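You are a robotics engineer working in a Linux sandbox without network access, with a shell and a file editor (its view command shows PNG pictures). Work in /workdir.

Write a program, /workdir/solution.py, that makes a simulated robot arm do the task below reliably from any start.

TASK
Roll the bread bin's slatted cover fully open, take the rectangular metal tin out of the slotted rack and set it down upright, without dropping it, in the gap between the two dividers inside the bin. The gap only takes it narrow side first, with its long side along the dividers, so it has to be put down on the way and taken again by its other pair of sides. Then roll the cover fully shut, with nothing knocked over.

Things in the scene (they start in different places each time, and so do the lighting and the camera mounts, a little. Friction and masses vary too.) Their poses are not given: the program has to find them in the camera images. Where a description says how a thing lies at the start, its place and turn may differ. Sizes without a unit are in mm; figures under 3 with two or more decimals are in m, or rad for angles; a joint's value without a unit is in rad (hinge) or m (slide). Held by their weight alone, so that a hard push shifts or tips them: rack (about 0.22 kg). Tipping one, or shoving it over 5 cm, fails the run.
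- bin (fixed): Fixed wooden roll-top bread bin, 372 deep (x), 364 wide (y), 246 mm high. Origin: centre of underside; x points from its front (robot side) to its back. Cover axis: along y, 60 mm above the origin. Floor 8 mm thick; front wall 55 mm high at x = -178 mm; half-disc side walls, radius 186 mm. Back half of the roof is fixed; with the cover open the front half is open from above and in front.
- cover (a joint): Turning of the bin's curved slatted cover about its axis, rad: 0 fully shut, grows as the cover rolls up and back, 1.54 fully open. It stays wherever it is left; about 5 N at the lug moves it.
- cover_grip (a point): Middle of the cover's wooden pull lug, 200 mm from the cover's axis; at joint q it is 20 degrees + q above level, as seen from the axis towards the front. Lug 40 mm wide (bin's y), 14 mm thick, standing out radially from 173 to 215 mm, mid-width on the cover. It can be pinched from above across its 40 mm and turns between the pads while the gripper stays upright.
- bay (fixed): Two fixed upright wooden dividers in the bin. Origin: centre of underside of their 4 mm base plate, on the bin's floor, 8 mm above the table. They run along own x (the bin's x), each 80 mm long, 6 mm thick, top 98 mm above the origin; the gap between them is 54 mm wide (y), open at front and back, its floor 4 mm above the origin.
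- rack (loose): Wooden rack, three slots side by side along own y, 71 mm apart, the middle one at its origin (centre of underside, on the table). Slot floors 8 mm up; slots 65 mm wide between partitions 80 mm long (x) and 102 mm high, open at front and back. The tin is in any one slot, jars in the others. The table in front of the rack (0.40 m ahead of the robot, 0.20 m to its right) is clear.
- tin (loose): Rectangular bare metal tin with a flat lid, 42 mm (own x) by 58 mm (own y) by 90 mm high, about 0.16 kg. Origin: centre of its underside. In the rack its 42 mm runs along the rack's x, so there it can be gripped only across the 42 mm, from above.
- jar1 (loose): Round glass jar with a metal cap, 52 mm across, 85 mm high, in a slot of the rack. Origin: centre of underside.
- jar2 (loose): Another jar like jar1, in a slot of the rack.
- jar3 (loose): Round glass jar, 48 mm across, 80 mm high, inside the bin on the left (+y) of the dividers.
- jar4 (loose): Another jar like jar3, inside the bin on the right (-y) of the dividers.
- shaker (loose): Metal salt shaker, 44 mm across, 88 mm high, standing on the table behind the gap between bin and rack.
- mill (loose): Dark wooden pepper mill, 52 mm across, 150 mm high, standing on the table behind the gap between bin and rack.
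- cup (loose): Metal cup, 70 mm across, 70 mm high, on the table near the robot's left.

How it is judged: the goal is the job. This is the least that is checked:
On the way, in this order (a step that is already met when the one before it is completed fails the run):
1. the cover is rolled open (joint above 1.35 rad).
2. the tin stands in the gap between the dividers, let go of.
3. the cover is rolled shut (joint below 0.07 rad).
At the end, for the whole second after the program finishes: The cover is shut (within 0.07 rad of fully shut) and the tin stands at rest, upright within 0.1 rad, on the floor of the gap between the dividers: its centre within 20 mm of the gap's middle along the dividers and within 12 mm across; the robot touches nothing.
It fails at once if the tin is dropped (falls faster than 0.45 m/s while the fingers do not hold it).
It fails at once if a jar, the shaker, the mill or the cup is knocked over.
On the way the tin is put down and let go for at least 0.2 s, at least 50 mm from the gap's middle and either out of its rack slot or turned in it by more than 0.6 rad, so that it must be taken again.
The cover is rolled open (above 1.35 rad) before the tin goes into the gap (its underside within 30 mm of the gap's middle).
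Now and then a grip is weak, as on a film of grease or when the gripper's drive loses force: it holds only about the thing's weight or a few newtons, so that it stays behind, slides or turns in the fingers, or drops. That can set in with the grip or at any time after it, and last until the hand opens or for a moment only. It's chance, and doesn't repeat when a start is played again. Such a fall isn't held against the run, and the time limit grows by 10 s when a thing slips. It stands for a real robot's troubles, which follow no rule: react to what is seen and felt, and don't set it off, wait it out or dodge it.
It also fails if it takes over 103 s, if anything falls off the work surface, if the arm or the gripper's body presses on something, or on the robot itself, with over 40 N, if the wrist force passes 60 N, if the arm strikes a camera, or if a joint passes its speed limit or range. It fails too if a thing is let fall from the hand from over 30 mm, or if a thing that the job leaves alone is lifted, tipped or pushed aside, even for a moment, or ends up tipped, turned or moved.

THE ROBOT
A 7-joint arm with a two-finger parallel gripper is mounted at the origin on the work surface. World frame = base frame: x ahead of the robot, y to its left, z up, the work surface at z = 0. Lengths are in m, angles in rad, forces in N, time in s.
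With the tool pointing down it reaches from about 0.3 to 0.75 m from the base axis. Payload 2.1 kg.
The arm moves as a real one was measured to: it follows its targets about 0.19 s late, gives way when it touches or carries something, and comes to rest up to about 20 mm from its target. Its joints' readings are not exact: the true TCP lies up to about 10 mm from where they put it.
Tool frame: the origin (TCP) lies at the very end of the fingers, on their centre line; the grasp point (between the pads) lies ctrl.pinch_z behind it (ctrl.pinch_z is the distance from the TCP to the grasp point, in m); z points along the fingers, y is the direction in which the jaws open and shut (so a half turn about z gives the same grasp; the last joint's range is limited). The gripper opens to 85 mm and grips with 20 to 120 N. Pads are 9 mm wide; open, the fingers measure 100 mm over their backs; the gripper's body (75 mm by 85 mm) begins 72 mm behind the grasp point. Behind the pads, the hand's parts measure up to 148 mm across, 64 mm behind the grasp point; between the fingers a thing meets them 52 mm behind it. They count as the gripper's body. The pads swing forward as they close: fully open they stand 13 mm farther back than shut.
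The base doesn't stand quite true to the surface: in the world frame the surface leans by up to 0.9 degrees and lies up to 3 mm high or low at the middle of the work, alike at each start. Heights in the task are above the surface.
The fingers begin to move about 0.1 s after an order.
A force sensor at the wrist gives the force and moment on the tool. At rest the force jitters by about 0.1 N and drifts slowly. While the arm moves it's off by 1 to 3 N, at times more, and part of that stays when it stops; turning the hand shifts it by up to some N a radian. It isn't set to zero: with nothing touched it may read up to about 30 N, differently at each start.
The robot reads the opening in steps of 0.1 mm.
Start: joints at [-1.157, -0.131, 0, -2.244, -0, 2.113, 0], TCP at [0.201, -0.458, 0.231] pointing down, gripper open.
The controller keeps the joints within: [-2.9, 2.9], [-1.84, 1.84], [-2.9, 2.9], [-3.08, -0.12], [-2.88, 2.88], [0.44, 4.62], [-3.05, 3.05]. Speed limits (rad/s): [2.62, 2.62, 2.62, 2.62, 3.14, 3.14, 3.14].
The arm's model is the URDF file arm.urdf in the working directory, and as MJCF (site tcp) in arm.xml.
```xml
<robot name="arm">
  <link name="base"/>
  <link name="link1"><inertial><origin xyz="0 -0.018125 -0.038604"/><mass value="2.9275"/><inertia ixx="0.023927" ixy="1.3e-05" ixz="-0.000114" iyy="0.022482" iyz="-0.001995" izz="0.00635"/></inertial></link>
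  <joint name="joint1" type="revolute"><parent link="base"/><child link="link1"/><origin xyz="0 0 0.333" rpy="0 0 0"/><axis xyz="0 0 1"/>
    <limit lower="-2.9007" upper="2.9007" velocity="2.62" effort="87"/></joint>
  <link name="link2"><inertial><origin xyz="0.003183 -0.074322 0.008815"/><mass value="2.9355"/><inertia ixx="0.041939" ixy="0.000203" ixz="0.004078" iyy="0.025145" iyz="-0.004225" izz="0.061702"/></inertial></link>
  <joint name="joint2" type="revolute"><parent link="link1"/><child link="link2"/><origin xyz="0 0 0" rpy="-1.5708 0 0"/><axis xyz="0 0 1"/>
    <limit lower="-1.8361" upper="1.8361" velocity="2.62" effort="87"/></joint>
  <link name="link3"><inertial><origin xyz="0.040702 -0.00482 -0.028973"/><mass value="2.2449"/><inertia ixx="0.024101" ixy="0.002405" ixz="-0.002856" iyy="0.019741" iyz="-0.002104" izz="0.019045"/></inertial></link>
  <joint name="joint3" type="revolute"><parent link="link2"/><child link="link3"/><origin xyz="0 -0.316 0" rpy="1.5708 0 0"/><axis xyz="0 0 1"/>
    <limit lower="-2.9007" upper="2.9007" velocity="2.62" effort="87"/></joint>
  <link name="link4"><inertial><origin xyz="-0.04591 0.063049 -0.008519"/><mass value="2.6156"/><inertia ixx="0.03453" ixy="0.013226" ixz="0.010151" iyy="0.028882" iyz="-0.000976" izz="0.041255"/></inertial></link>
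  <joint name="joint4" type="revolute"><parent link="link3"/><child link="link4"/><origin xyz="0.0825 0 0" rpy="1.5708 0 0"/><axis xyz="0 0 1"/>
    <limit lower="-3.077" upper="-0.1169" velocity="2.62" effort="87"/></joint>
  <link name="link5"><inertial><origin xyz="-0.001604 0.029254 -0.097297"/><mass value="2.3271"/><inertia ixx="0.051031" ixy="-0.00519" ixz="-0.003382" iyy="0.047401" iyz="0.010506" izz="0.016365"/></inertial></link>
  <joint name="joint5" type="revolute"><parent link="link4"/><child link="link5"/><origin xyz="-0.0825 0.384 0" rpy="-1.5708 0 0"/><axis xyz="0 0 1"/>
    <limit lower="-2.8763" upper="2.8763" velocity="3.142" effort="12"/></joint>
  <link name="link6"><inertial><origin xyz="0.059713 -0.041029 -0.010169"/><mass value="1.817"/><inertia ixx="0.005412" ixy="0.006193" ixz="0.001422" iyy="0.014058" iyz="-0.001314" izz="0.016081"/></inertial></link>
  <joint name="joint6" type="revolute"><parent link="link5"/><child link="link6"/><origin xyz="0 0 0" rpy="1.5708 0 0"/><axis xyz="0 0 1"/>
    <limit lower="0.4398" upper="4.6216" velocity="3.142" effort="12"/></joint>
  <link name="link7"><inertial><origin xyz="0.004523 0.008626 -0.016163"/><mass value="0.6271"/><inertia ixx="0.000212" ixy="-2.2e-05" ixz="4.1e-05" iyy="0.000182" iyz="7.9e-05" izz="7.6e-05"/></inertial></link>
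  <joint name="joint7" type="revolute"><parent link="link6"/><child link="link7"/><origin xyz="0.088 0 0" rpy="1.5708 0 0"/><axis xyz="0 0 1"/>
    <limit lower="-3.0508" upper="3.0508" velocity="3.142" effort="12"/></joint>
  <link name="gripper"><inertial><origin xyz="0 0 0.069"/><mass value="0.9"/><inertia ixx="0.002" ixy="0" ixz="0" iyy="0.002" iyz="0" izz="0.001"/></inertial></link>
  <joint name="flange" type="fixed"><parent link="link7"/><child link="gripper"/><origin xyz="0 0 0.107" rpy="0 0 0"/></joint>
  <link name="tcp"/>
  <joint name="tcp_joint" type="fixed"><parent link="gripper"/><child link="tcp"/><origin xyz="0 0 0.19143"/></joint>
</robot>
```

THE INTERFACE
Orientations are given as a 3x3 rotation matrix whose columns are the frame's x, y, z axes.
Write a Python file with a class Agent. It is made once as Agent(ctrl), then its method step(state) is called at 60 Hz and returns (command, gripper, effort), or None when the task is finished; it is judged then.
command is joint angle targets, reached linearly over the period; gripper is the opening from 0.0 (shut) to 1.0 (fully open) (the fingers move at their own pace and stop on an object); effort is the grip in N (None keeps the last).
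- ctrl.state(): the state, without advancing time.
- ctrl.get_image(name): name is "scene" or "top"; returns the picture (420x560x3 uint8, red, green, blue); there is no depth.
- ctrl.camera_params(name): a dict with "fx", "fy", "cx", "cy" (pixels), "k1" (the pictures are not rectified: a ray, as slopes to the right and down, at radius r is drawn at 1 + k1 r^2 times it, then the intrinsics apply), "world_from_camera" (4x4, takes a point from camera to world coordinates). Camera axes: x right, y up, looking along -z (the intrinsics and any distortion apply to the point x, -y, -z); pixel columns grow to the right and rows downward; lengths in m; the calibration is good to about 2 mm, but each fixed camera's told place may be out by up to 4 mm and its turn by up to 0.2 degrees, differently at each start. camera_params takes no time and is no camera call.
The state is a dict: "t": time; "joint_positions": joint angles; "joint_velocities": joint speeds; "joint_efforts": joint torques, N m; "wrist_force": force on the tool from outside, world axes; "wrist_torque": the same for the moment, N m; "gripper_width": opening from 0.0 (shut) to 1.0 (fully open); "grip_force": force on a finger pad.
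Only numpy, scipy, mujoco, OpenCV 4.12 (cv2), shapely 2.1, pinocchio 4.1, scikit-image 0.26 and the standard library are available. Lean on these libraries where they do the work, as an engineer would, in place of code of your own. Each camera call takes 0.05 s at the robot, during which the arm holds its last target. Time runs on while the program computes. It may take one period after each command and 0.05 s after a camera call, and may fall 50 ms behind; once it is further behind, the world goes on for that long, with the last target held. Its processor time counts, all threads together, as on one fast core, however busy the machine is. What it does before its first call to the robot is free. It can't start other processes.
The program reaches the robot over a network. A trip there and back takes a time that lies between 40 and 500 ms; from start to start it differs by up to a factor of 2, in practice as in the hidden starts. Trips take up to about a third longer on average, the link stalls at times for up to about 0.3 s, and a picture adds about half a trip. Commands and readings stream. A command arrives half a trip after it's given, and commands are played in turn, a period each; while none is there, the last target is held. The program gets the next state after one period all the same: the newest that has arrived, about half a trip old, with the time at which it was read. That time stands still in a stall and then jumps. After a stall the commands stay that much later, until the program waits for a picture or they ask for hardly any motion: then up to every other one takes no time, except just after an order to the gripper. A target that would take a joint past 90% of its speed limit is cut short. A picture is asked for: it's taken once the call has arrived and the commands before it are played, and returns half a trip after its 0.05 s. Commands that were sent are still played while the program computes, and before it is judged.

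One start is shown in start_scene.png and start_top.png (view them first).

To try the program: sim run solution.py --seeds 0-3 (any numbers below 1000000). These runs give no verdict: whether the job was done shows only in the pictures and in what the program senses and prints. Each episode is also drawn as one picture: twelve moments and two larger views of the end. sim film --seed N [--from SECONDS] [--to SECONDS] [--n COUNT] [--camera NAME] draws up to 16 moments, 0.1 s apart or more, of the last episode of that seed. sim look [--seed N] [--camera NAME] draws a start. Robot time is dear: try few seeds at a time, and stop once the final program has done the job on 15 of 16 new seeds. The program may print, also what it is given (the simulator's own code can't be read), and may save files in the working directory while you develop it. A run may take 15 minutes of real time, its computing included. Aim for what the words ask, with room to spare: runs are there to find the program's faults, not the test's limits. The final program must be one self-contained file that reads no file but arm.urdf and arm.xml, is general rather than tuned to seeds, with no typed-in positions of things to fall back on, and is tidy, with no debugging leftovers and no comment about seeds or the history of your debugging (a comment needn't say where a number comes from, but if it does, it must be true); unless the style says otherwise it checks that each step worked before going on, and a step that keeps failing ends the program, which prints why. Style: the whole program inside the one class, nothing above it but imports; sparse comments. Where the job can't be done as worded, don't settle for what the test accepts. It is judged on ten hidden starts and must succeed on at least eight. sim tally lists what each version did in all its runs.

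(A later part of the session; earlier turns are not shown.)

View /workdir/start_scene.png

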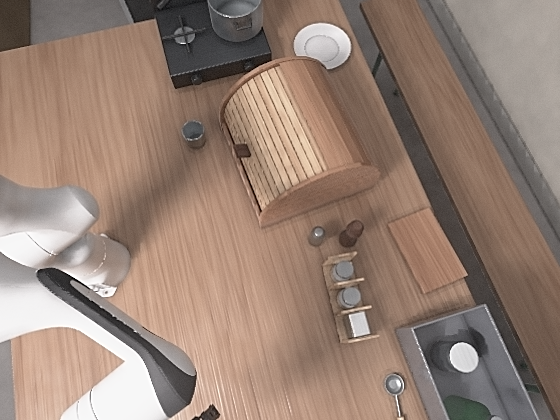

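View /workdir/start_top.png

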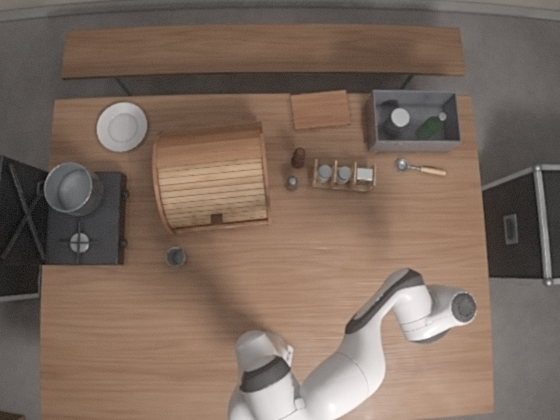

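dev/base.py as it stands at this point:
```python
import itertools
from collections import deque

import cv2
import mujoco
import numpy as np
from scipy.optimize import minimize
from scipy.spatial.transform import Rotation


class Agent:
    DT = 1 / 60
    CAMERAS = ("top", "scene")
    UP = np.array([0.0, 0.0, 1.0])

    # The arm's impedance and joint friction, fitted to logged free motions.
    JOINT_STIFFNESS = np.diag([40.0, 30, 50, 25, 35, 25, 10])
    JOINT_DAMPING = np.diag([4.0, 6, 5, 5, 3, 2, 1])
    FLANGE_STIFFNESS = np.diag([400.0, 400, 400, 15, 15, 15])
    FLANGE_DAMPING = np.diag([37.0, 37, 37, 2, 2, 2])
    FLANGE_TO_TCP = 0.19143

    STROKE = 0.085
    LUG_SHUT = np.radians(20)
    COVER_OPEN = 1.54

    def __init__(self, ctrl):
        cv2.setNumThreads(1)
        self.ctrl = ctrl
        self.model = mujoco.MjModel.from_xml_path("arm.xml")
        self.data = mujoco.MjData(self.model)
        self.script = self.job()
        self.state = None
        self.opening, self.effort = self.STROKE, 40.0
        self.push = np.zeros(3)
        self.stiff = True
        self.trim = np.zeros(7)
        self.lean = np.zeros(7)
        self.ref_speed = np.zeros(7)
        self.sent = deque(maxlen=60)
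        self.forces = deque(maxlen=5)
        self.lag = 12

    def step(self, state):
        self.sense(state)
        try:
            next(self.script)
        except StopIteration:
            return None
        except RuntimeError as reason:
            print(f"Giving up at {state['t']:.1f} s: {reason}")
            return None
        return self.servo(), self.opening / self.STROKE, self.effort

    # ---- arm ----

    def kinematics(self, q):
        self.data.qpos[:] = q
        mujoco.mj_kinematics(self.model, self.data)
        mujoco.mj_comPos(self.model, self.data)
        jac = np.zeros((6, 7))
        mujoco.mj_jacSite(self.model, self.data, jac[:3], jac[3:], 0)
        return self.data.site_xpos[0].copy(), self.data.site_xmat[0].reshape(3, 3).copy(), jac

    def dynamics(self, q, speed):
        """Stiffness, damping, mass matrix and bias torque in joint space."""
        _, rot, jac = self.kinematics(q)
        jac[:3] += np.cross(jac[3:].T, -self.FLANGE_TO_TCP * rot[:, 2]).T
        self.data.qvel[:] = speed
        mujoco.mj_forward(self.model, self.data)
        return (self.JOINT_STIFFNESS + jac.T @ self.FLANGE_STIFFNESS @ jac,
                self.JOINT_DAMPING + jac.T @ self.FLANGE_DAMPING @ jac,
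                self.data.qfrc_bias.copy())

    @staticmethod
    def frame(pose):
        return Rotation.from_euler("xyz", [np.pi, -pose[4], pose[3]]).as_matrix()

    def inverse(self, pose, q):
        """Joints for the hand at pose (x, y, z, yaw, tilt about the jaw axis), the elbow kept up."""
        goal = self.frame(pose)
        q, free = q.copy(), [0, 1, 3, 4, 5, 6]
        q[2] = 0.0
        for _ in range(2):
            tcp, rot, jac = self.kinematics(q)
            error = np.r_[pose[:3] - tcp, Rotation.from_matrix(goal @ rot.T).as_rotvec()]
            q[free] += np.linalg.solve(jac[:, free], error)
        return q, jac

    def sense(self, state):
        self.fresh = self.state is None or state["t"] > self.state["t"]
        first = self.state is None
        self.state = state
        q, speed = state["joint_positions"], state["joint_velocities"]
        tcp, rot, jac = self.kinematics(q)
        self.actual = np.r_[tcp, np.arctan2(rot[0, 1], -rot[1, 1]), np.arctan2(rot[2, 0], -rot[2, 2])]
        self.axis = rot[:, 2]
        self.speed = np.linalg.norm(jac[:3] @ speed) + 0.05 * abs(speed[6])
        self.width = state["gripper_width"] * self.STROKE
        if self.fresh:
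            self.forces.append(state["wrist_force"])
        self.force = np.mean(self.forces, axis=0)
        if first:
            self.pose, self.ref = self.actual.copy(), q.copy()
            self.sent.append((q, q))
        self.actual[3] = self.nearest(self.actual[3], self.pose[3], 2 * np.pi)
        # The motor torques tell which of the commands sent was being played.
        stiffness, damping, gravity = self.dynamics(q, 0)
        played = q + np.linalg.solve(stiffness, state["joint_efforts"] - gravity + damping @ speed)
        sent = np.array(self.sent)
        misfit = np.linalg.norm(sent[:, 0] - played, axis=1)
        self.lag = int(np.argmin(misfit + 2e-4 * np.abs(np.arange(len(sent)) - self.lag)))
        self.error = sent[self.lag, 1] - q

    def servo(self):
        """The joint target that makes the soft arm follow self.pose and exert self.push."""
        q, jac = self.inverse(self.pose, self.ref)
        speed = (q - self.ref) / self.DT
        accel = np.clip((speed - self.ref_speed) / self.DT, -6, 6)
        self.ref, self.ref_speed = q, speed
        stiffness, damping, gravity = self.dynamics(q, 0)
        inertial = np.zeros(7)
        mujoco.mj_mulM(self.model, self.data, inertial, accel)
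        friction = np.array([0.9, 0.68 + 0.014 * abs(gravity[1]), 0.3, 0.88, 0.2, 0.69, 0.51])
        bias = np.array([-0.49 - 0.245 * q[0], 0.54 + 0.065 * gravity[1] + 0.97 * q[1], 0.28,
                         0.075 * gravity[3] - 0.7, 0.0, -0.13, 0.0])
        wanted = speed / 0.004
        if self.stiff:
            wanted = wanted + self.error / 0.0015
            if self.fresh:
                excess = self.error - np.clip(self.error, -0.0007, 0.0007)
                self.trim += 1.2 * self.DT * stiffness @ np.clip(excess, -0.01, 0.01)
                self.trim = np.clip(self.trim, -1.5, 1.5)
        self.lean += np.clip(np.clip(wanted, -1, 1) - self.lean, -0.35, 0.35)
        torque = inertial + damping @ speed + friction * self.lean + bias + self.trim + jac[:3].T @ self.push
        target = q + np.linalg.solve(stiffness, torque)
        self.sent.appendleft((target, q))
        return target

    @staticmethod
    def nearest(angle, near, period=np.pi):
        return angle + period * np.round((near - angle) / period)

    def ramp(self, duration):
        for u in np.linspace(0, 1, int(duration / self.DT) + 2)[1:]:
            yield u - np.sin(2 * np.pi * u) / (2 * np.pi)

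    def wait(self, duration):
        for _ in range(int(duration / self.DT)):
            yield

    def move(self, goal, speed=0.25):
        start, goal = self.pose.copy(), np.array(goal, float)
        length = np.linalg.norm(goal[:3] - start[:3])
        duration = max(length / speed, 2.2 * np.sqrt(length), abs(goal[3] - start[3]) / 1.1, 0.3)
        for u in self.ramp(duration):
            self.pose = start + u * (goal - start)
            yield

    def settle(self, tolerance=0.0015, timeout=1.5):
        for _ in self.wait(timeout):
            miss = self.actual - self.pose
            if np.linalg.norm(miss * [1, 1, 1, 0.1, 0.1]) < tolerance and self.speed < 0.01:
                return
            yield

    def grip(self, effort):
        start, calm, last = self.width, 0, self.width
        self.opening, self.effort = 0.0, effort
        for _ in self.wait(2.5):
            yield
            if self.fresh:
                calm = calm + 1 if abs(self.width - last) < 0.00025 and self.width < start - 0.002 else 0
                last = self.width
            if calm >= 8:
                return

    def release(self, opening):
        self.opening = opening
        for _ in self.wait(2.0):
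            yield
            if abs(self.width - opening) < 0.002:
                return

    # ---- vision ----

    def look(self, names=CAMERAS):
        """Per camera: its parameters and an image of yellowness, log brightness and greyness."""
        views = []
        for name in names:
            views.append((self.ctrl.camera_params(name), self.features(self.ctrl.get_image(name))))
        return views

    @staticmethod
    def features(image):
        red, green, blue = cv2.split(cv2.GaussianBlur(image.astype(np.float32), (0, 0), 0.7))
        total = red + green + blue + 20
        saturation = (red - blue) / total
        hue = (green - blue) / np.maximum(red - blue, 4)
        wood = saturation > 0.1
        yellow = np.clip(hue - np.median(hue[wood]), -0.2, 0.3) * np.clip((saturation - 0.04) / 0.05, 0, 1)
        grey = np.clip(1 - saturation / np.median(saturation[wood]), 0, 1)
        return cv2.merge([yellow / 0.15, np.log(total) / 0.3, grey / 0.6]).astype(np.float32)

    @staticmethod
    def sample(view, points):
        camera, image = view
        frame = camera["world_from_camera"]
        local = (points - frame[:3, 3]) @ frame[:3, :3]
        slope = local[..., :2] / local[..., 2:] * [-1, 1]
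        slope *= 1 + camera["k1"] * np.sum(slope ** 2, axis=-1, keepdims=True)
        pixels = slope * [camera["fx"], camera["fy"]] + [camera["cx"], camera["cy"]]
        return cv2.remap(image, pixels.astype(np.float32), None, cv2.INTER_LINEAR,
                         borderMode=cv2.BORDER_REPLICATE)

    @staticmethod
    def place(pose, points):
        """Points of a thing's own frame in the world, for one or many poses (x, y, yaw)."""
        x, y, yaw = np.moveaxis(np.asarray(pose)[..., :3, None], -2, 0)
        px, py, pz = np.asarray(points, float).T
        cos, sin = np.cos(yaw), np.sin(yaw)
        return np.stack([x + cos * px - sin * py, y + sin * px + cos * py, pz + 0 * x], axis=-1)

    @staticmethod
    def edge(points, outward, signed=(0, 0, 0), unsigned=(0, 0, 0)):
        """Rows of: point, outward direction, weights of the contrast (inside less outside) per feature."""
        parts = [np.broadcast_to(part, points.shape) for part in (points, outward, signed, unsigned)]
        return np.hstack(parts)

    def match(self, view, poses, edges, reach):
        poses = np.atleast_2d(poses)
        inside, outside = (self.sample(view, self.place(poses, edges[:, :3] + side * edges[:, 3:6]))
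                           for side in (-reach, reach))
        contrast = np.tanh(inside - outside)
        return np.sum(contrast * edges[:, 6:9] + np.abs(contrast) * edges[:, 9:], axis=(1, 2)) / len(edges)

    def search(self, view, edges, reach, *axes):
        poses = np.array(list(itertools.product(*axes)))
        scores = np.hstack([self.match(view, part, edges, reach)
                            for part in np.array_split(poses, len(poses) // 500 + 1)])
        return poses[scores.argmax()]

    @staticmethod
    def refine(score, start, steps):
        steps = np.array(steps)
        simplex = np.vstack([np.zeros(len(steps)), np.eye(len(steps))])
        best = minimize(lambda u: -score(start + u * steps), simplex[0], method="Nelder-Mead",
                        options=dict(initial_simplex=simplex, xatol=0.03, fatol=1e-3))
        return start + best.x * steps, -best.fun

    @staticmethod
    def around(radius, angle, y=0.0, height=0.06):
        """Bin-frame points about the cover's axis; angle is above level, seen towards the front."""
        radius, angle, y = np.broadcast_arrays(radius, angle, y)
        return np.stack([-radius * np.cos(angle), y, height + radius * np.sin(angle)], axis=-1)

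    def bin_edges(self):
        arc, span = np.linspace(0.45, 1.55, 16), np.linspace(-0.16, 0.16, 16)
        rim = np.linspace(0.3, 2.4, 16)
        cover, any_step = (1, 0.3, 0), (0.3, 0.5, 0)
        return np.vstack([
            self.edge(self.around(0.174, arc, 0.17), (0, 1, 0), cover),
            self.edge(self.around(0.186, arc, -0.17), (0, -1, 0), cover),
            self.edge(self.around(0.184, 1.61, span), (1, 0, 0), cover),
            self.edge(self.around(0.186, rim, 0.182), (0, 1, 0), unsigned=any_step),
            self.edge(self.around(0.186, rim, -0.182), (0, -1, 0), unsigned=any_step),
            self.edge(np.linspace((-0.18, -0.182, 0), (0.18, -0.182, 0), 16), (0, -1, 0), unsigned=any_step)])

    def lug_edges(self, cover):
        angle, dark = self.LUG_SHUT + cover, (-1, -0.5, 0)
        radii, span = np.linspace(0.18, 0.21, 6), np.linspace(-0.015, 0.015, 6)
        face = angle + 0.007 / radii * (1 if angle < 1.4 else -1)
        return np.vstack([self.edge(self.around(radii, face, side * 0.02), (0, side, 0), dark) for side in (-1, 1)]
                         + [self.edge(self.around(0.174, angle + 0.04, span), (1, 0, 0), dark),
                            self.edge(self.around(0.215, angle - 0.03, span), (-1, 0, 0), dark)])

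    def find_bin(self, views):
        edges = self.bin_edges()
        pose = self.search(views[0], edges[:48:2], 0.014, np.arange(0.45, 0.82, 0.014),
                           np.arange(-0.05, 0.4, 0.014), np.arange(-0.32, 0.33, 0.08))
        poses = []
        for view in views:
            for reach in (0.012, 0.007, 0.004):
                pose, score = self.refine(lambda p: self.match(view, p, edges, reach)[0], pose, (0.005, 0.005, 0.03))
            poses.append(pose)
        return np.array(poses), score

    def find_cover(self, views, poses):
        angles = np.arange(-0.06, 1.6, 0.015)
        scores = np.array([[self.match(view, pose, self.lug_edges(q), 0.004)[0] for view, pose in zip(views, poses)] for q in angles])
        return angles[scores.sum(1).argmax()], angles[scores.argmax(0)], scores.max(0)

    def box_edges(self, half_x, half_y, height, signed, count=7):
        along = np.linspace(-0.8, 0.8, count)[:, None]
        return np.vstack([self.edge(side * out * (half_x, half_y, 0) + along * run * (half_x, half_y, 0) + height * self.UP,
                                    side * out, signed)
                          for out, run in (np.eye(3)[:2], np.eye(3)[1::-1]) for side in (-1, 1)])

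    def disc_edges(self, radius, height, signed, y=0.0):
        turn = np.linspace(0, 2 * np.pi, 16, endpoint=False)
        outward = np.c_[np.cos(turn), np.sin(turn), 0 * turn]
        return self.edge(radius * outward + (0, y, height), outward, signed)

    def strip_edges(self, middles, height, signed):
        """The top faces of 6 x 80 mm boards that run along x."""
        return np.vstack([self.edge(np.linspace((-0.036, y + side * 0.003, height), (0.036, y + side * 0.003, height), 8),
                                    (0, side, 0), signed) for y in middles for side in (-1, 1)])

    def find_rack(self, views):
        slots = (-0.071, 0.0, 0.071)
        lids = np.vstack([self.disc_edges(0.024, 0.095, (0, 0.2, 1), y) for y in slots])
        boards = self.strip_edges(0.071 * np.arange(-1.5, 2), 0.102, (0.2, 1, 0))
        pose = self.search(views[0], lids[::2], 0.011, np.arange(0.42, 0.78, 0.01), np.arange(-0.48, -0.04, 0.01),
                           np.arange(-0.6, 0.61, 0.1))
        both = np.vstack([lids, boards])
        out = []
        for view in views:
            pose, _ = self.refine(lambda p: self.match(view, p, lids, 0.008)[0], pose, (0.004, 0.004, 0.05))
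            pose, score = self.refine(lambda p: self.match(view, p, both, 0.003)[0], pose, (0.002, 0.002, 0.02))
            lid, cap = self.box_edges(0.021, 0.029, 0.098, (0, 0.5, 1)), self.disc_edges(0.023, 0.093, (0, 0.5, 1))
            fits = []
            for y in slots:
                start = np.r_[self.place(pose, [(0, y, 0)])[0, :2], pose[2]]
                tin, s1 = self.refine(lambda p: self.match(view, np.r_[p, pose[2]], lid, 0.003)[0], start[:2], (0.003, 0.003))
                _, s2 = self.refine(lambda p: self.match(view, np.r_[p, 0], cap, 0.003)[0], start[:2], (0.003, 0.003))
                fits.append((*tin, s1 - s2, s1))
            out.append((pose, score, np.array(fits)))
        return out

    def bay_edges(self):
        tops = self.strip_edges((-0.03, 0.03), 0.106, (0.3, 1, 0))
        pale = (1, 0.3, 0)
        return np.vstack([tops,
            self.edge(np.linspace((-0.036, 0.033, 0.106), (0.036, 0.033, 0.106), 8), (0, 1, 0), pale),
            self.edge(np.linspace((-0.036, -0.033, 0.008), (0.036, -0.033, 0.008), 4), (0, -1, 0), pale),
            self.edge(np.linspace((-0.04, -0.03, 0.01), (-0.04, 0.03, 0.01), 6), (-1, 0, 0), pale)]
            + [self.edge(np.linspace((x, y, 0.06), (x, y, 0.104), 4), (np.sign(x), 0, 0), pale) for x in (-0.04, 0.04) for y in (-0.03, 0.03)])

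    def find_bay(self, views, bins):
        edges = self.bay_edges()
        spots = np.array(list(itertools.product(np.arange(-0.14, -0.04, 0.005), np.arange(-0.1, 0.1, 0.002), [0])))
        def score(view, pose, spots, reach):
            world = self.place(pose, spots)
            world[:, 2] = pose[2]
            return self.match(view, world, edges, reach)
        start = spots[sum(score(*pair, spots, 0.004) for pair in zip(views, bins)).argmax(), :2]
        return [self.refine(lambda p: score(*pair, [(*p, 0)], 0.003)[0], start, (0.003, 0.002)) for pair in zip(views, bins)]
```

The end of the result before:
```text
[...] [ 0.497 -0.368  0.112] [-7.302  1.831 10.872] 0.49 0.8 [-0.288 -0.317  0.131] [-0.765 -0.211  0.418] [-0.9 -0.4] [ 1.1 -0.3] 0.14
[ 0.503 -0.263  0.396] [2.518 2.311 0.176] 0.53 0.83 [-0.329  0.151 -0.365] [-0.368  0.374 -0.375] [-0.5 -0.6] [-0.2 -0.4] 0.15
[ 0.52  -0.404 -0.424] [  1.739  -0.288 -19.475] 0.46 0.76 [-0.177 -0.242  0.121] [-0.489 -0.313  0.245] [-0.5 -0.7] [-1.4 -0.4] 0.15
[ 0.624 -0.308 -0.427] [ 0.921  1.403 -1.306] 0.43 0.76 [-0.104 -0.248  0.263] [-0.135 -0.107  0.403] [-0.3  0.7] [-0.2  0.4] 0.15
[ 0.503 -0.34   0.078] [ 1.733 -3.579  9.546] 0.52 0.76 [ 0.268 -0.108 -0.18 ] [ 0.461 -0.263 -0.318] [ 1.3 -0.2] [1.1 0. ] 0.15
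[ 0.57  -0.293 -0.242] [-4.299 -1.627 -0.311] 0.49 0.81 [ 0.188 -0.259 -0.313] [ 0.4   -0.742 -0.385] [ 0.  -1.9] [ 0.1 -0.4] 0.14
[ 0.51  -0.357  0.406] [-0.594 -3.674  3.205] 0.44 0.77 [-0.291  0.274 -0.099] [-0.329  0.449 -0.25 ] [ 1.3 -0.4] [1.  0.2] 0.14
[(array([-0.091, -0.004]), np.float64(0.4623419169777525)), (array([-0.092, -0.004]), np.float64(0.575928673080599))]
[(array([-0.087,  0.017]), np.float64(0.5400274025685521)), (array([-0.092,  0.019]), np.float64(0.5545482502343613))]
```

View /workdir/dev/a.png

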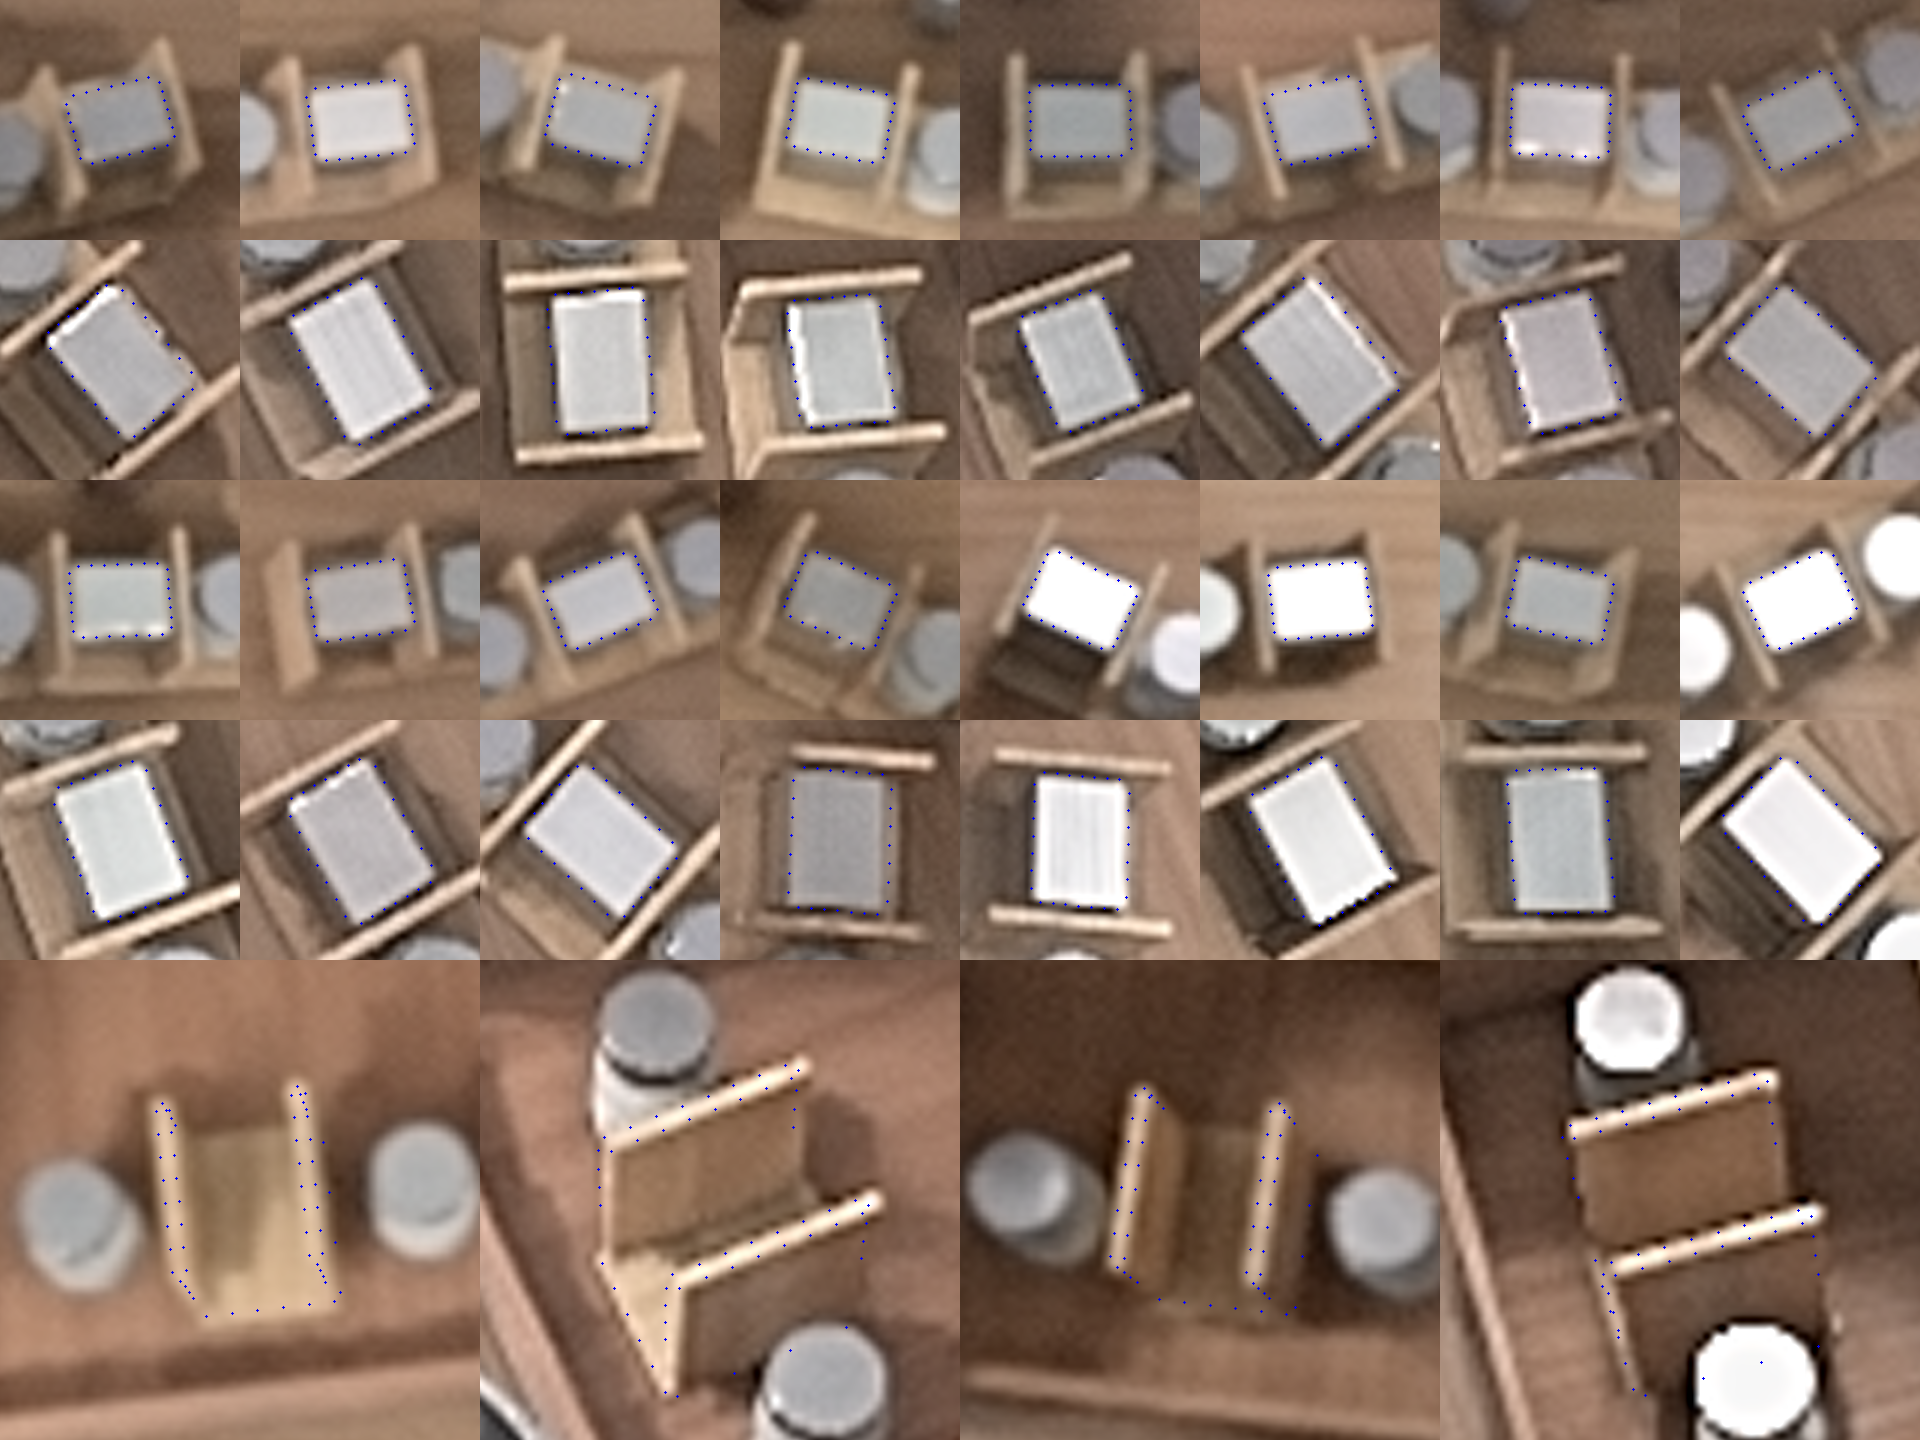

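```bash
cd /workdir; cat > solution.py <<'E'
import itertools
from collections import deque

import cv2
import mujoco
import numpy as np
from scipy.ndimage import convolve1d
from scipy.optimize import minimize
from scipy.spatial.transform import Rotation


class Agent:
    """Opens the bread bin, regrasps the tin on the table, stows it and shuts the bin.

    The job is a generator that yields once per period. A hand pose is (x, y, z, yaw, tilt about
    the jaw axis), a thing's pose is (x, y, yaw). A failed step raises RuntimeError and is retried.
    """

    DT = 1 / 60
    UP = np.array([0.0, 0.0, 1.0])

    # The arm's impedance, fitted to logged free motions like the friction terms in servo().
    JOINT_STIFFNESS = np.diag([40.0, 30, 50, 25, 35, 25, 10])
    JOINT_DAMPING = np.diag([4.0, 6, 5, 5, 3, 2, 1])
    FLANGE_STIFFNESS = np.diag([400.0, 400, 400, 15, 15, 15])
    FLANGE_DAMPING = np.diag([37.0, 37, 37, 2, 2, 2])
    FLANGE_TO_TCP = 0.19143
    STROKE = 0.085

    PARK = np.array([0.27, -0.36, 0.28])  # hides nothing from the cameras
    CLEAR_SPOT = np.array([0.40, -0.20])  # the free table that the task names

    LUG_SHUT = np.radians(20)
    COVER_OPEN = 1.54
    LUG_RADIUS = 0.202
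    LUG_BITE = 0.011
    LUG_TILT = 0.25  # an upright hand is out of reach at the far end of the arc
    TIN_NARROW, TIN_WIDE, TIN_HEIGHT, TIN_WEIGHT = 0.042, 0.058, 0.09, 1.6
    SLOT_FLOOR, BAY_FLOOR, DIVIDER_TOP = 0.008, 0.012, 0.106
    FIRST_BITE, SECOND_BITE = 0.033, 0.045  # finger tips below the tin's lid

    def __init__(self, ctrl):
        cv2.setNumThreads(1)
        self.ctrl = ctrl
        self.model = mujoco.MjModel.from_xml_path("arm.xml")
        self.data = mujoco.MjData(self.model)
        self.script = self.job()
        self.state = None
        self.opening, self.effort = self.STROKE, 40.0
        self.held = None
        self.push = np.zeros(3)
        self.stiff = True
        self.trim, self.lean, self.ref_speed = np.zeros((3, 7))
        self.sent = deque(maxlen=60)
        self.forces = deque(maxlen=5)
        self.lag = 0
        self.lug_trace = []

    def step(self, state):
        self.sense(state)
        try:
            next(self.script)
        except StopIteration:
            return None
        except RuntimeError as reason:
            self.say(f"giving up: {reason}")
            return None
        return self.servo(), self.opening / self.STROKE, self.effort

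    def say(self, text):
        print(f"{self.state['t']:5.1f} s  {text}")

    # ---- the job ----

    def job(self):
        views = self.look()
        self.bins = self.find_bin(views)
        self.bin = self.bins.mean(axis=0)
        self.rack, tin = self.find_rack(views)
        cover = self.find_cover(views)
        print('DBG', self.bins, self.rack, tin, cover)
        yield from self.roll_cover(cover, self.COVER_OPEN)
        views = yield from self.park_and_look()
        self.bay = self.find_bay(views)
        print('DBG cover', self.find_cover(views), self.bay)
        yield from self.take_from_rack(tin)
        yield from self.regrasp()
        yield from self.insert()
        views = yield from self.park_and_look()
        yield from self.roll_cover(self.COVER_OPEN, 0.0)
        views = yield from self.park_and_look()
        print('DBG cover', self.find_cover(views))

    def in_bin(self, x, y, z):
        return self.place(self.bin, [(x, y, z)])[0]

    @staticmethod
    def local(pose, point):
        """A world point's x and y in the frame of a thing."""
        return Rotation.from_euler("z", -pose[2]).apply(np.r_[point[:2] - pose[:2], 0])[:2]

    def raised(self, z):
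        return np.r_[self.pose[:2], z, self.pose[3:]]

    def park_and_look(self):
        yield from self.move(self.raised(max(self.pose[2], 0.2)),
                             *self.way_round_bin(), np.r_[self.PARK, self.pose[3], 0], speed=0.45)
        yield from self.settle(0.02)
        return self.look()

    def way_round_bin(self):
        x, y = self.local(self.bin, self.pose)
        if x > -0.25 and y > -0.2:
            return [np.r_[self.in_bin(-0.25, y - 0.03, max(self.pose[2], 0.22)), self.pose[3:]]]
        return []

    def lug(self, cover):
        return self.in_bin(*self.around(self.LUG_RADIUS, self.LUG_SHUT + cover))

    def lug_offset(self, x):
        """How far across the bin the joint readings put the lug from where the cameras see it."""
        if len(self.lug_trace) < 60:
            return 0.0
        along, across = np.array(self.lug_trace).T
        return np.polyval(np.polyfit(along, across, 1), x)

    def roll_cover(self, start, end):
        turn = np.array([self.bin[2], self.LUG_TILT])
        axis = self.frame(np.r_[0, 0, 0, turn])[:, 2]
        side = self.in_bin(0, 1, 0) - self.in_bin(0, 0, 0)
        lug = self.lug(start)
        grasp = np.r_[lug + self.LUG_BITE * axis + self.lug_offset(self.local(self.bin, lug)[0]) * side, turn]
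        above = grasp - np.r_[0.05 * axis, 0, 0]
        height = max(above[2] + 0.02, 0.22)
        self.opening = 0.075
        yield from self.move(np.r_[self.in_bin(-0.26, -0.1, height), turn], np.r_[above[:2] - 0.01 * axis[:2], height, turn], above, speed=0.4)
        yield from self.settle(0.004)
        zero = self.force
        if (yield from self.touch(grasp, speed=0.06)):
            yield from self.move(self.pose - np.r_[0.005 * axis, 0, 0])
        yield from self.settle()
        yield from self.grip(0.04, 30)
        origin = self.actual[:3] - self.lug(start)
        print('DBG lug grip', self.actual - grasp)
        direction = np.sign(end - start)
        cover, rate, shift = start, 0.0, np.zeros(3)
        while True:
            left = (end - cover) * direction
            rate = min(rate + 0.7 * self.DT, np.clip(0.1 + 1.6 * (left - 0.05), 0.1, 0.42))
            cover += direction * rate * self.DT
            tangent = self.lug(cover + 0.01 * direction) - self.lug(cover)
            tangent /= np.linalg.norm(tangent)
            force = self.force - zero
            shift += 0.0015 * self.DT * (force - tangent * (force @ tangent))
            self.push = 4.5 * tangent * min(1.0, rate / 0.1)
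            self.pose = np.r_[self.lug(cover) + origin + shift, turn]
            yield
            self.check_grip()
            self.lug_trace.append(self.local(self.bin, self.actual[:3] - self.LUG_BITE * axis))
            if -force @ tangent > (9 if left < 0.15 else 18) or left < -0.2:
                break
        print('DBG roll end', left, force, shift, self.local(self.bin, self.actual[:3] - self.LUG_BITE * axis), self.lug_offset(-.09), np.polyfit(*np.array(self.lug_trace).T, 1))
        yield from self.wait(0.2)
        self.push = np.zeros(3)
        yield from self.move(np.r_[self.actual[:3], turn])
        yield from self.release(0.07)
        yield from self.move(self.pose - np.r_[0.05 * axis, 0, 0])

    def take_from_rack(self, tin):
        yaw = self.rack[2] + np.pi / 2
        grasp = np.r_[tin[:2], self.SLOT_FLOOR + self.TIN_HEIGHT - self.FIRST_BITE, yaw, 0]
        self.opening = 0.072
        yield from self.move(grasp + (0, 0, 0.13, 0, 0), grasp + (0, 0, 0.055, 0, 0), speed=0.3)
        yield from self.settle(0.003)
        if (yield from self.touch(grasp, speed=0.06)):
            raise RuntimeError("the fingers met something above the tin")
        yield from self.settle()
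        yield from self.pick_up(self.TIN_NARROW, 0.012)
        out = -np.array([np.cos(self.rack[2]), np.sin(self.rack[2])])
        spot = self.CLEAR_SPOT + out * max(0.0, 0.13 + self.local(self.rack, self.CLEAR_SPOT)[0])
        mouth = self.pose + np.r_[0.085 * out, 0, 0, 0]
        yield from self.move(mouth, speed=0.06)
        yield from self.move(np.r_[spot, mouth[2], self.bin[2], 0], speed=0.15)
        yield from self.settle(0.003)
        yield from self.set_down(grasp[2] - self.SLOT_FLOOR)

    def pick_up(self, width, lift):
        empty = yield from self.weigh()
        yield from self.grip(width, 70)
        self.stiff = True
        self.push = self.TIN_WEIGHT * self.UP
        yield from self.move(self.pose + (0, 0, lift, 0, 0), speed=0.04)
        yield from self.settle(0.002)
        weight = empty - (yield from self.weigh())
        print('DBG weight', weight, self.width)

    def weigh(self):
        readings = []
        for _ in self.wait(0.2):
            readings.append(self.state["wrist_force"][2])
            yield
        return np.mean(readings)

    def set_down(self, expected):
        if not (yield from self.touch(self.raised(expected - 0.015), speed=0.025)):
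            raise RuntimeError("the tin met no floor")
        self.push = np.zeros(3)
        yield from self.wait(0.2)
        self.left_at = self.actual.copy()
        print('DBG set down', self.actual[2] - expected, self.actual - self.pose)
        yield from self.release(self.width + 0.016)

    def regrasp(self):
        centre = self.left_at
        lid = centre[2] + self.FIRST_BITE
        yaw = centre[3] + np.pi / 2
        self.opening = self.STROKE
        yield from self.move(self.raised(lid + 0.012), speed=0.12)
        yield from self.move(np.r_[centre[:2], lid + 0.012, yaw, 0])
        yield from self.settle(0.003)
        if (yield from self.touch(self.raised(lid - self.SECOND_BITE), speed=0.06)):
            raise RuntimeError("the fingers met something above the tin")
        yield from self.settle(0.001)
        hand = self.actual.copy()
        yield from self.pick_up(self.TIN_WIDE, 0.015)
        self.off_centre = self.local(hand[[0, 1, 3]], centre)[0]
        self.tip_height = hand[2]
        print('DBG off centre', self.off_centre)

    def insert(self):
        x, y = self.bay + (0, self.lug_offset(self.bay[0]) - self.off_centre)
        low, high = self.pose[2], self.tip_height + self.DIVIDER_TOP + 0.02
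        def hand(x, y, z):
            return np.r_[self.in_bin(x, y, z), self.bin[2] + np.pi / 2, 0]
        yield from self.move(hand(-0.27, -0.25, low + 0.01), hand(-0.27, -0.17, high), hand(-0.26, y - 0.02, high),
                             hand(x - 0.025, y, high), speed=0.22)
        yield from self.settle()
        self.look(("scene",))
        if (yield from self.touch(hand(x - 0.02, y, high - 0.04), speed=0.035)):
            raise RuntimeError("the tin met a divider")
        floor = self.tip_height + self.BAY_FLOOR
        if (yield from self.touch(hand(x - 0.003, y, floor + 0.015), speed=0.06)):
            raise RuntimeError("the tin stuck between the dividers")
        yield from self.settle()
        yield from self.set_down(floor)
        yield from self.move(self.raised(self.pose[2] + self.SECOND_BITE + 0.02), speed=0.1)
        yield from self.move(hand(x - 0.05, y, self.pose[2] + 0.03))

    # ---- motions ----

    def wait(self, duration):
        for _ in range(round(duration / self.DT)):
            yield

    def path(self, goals, speed):
        """Poses, one per period, along straight lines through the goals, with the corners rounded."""
        corners = np.vstack([self.pose, *goals])
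        legs = np.abs(np.diff(corners, axis=0))
        spans = np.maximum(np.linalg.norm(legs[:, :3], axis=1) / speed, legs[:, 3:].max(axis=1) / 1.5)
        times = np.r_[0, np.cumsum(spans + 1e-6)]
        blend = 0.3 + 1.2 * speed
        clock = np.arange(-blend / 2, times[-1] + blend / 2 + self.DT, self.DT)
        poses = np.column_stack([np.interp(clock, times, column) for column in corners.T])
        window = np.hanning(round(blend / self.DT) | 1)
        return convolve1d(poses, window / window.sum(), axis=0, mode="nearest")

    def move(self, *goals, speed=0.15):
        for self.pose in self.path(goals, speed):
            yield
            self.check_grip()

    def touch(self, goal, speed, limit=3.0):
        """Move down to the goal; on meeting something stop, ease off and return True."""
        zero = self.force[2]
        poses = self.path([goal], speed)
        for self.pose in itertools.chain(poses, [poses[-1]] * 15):
            yield
            self.check_grip()
            if self.force[2] - zero > 1.2:
                self.stiff = False
            if self.force[2] - zero > limit:
                yield from self.move(self.raised(self.actual[2] - 0.001), speed=0.05)
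                return True
        self.stiff = True
        return False

    def settle(self, tolerance=0.0015, timeout=1.5):
        for _ in self.wait(timeout):
            miss = (self.actual - self.pose) * (1, 1, 1, 0.1, 0.1)
            if np.linalg.norm(miss) < tolerance and self.speed < 6 * tolerance:
                return
            yield

    def grip(self, width, effort):
        self.opening, self.effort, self.stiff = 0.0, effort, False
        widths = deque(maxlen=8)
        start = self.width
        for _ in self.wait(2.5):
            yield
            if self.fresh and self.width < start - 0.003:
                widths.append(self.width)
                if len(widths) == widths.maxlen and np.ptp(widths) < 0.0004:
                    break
        if abs(self.width - width) > 0.005:
            raise RuntimeError(f"the fingers closed to {1000 * self.width:.0f} mm, not {1000 * width:.0f} mm")
        self.held = self.width

    def check_grip(self):
        if self.held is not None and self.width < self.held - 0.005:
            raise RuntimeError("it slipped from the fingers")

    def release(self, opening):
        self.opening, self.held = opening, None
        for _ in self.wait(2.0):
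            yield
            if self.width > opening - 0.003:
                break
        self.stiff = True

E
python3 - <<'E'
b=open('/workdir/dev/base.py').read()
arm=b[b.index("    # ---- arm ----"):b.index("    def ramp(")]
vis=b[b.index("    # ---- vision ----"):]
arm=arm.replace('''friction = np.array([0.9, 0.68 + 0.014 * abs(gravity[1]), 0.3, 0.88, 0.2, 0.69, 0.51])''','''friction = np.array([0.88, 0.72 + 0.011 * abs(gravity[1]), 0.5, 0.88, 0.65, 0.69, 0.51])''')
arm=arm.replace("-0.49 - 0.245 * q[0]","-0.48 - 0.19 * q[0]")
arm=arm.replace("            if self.fresh:\n                excess","            if self.fresh and self.speed < 0.12:\n                excess")
arm=arm.replace('"""Stiffness, damping, mass matrix and bias torque in joint space."""','"""Stiffness, damping and gravity torque in joint space."""').replace("def dynamics(self, q, speed)","def dynamics(self, q)").replace("        self.data.qvel[:] = speed\n","").replace("self.dynamics(q, 0)","self.dynamics(q)")
arm=arm.replace('"""Joints for the hand at pose (x, y, z, yaw, tilt about the jaw axis), the elbow kept up."""','"""Joints near q for a hand pose, the elbow kept up."""').replace("        self.axis = rot[:, 2]\n","")
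vis=vis.replace("names=CAMERAS",'names=("top", "scene")').replace("return np.array(poses), score","return np.array(poses)")
i=vis.index("    def find_cover");j=vis.index("    def box_edges")
vis=vis[:i]+'''    def find_cover(self, views):
        angles = np.arange(-0.06, 1.62, 0.015)
        scores = [sum(self.match(view, pose, self.cover_edges(cover), 0.004)[0] for view, pose in zip(views, self.bins))
                  for cover in angles]
        return angles[np.argmax(scores)]

'''+vis[j:]
vis=vis.replace("def lug_edges","def cover_edges").replace('''(-1, 0, 0), dark)])''','''(-1, 0, 0), dark),
                            self.edge(self.around(0.17, cover, 10 * span), (-1, 0, 0), (np.clip(4 * cover - 1, 0, 3), 0, 0))])''')
vis=vis.replace("        return out\n",'''        rack = np.mean([o[0] for o in out], axis=0)
        fits = np.mean([o[2] for o in out], axis=0)
        return rack, np.r_[fits[fits[:, 2].argmax(), :2], rack[2]]
''')
vis=vis.replace("def find_bay(self, views, bins):","def find_bay(self, views):\n        bins = self.bins").replace("        return [self.refine(lambda p: score(*pair, [(*p, 0)], 0.003)[0], start, (0.003, 0.002)) for pair in zip(views, bins)]","        fits = [self.refine(lambda p: score(*pair, [(*p, 0)], 0.003)[0], start, (0.003, 0.002)) for pair in zip(views, bins)]\n        print('DBG', fits)\n        return np.mean([f[0] for f in fits], axis=0)")
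open('/workdir/solution.py','a').write(arm+vis)
E
cat > dev/go.sh <<'E'
#!/bin/bash
cd /workdir; (cat solution.py dev/wrap.txt $2; echo "np.set_printoptions(precision=4,suppress=True,linewidth=200)") > dev/e.py; sim run dev/e.py --seeds $1
E
chmod +x dev/go.sh; dev/go.sh 1-2
```

```text
seed 1: ran (63.63 s, 0.6 s of it while the program computed)
  peaks (forces smoothed over 0.04 s; joint_speed as a share of its limit): {'wrist_N': 12.88, 'joint_speed': 0.7}
  printed:
    DBG [[0.671  0.1296 0.1027]
     [0.6726 0.1225 0.1057]] [ 0.5823 -0.2383 -0.2303] [ 0.5961 -0.169  -0.2303] 0.15
    DBG lug grip [-0.0004 -0.0063 -0.0006 -0.0096 -0.0044]
    DBG roll end -0.09424700222270377 [-7.858  -0.6607  4.8018] [ 0.     -0.0022  0.0115] [ 0.0705 -0.0099] -0.007981231515908573 [-0.0128 -0.0091]
    DBG [(array([-0.0906, -0.0042]), np.float64(0.461667336736961)), (array([-0.0924, -0.0034]), np.float64(0.5620659076912985))]
    DBG cover 1.5599999999999998 [-0.0915 -0.0038]
    DBG weight 1.6820777434259115 0.03999180327868852
    DBG set down 0.0013765859759128293 [ 0.0014 -0.0007  0.0011 -0.0014  0.0049]
    DBG weight 1.6135266022007668 0.05699180327868853
    DBG off centre 7.290162521299764e-05
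    DBG set down 0.00019328598758237836 [ 0.0012  0.0003  0.0008 -0.0018  0.0006]
    DBG lug grip [-0.      0.0004  0.0007  0.001   0.0004]
    DBG roll end -0.07686421542683985 [-4.1829 -1.5734 10.5935] [-0.0015  0.0043 -0.0039] [-0.1949 -0.0053] -0.007737258627931014 [-0.0145 -0.009 ]
    DBG cover 0.0
    log /workdir/dev/log/r13987992754.pkl
seed 2: ran (65.65 s, 0.61 s of it while the program computed)
  peaks (forces smoothed over 0.04 s; joint_speed as a share of its limit): {'wrist_N': 14.02, 'joint_speed': 0.72}
  printed:
    DBG [[ 0.6307  0.2249 -0.0985]
     [ 0.6234  0.2258 -0.1018]] [ 0.5762 -0.194   0.2636] [ 0.594  -0.2626  0.2636] 0.09
    DBG lug grip [-0.0016 -0.0018 -0.0011 -0.0029 -0.0054]
    DBG roll end -0.08662660626243324 [-7.9048 -0.1906  4.6261] [-0.0001 -0.0023  0.0083] [ 0.0698 -0.0062] -0.003879890295595824 [-0.0156 -0.0053]
    DBG [(array([-0.0861,  0.0169]), np.float64(0.5412825896080132)), (array([-0.0916,  0.0186]), np.float64(0.5631602153520692))]
    DBG cover 1.575 [-0.0888  0.0178]
    DBG weight 1.5981809873033095 0.03985245901639344
    DBG set down 0.0008436079871581223 [ 0.0017 -0.0007  0.0011 -0.0006  0.006 ]
    DBG weight 1.7354758772092724 0.056295081967213105
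    DBG off centre 2.1603515234348626e-06
    DBG set down 0.0015807150595501668 [ 0.0013  0.0005  0.0009 -0.0005  0.0022]
    DBG lug grip [-0.0003  0.0004  0.0006  0.0005  0.0001]
    DBG roll end -0.07353088209350653 [-4.2255 -1.1365 10.4627] [-0.0024  0.0041 -0.0027] [-0.1973 -0.0015] -0.0037450356032403195 [-0.0162 -0.0052]
    DBG cover 0.0
    log /workdir/dev/log/r13989529998.pkl
seed 1 drawn, picture: /workdir/pics/film_22_1.png
seed 2 drawn, picture: /workdir/pics/film_22_2.png
2 run
```

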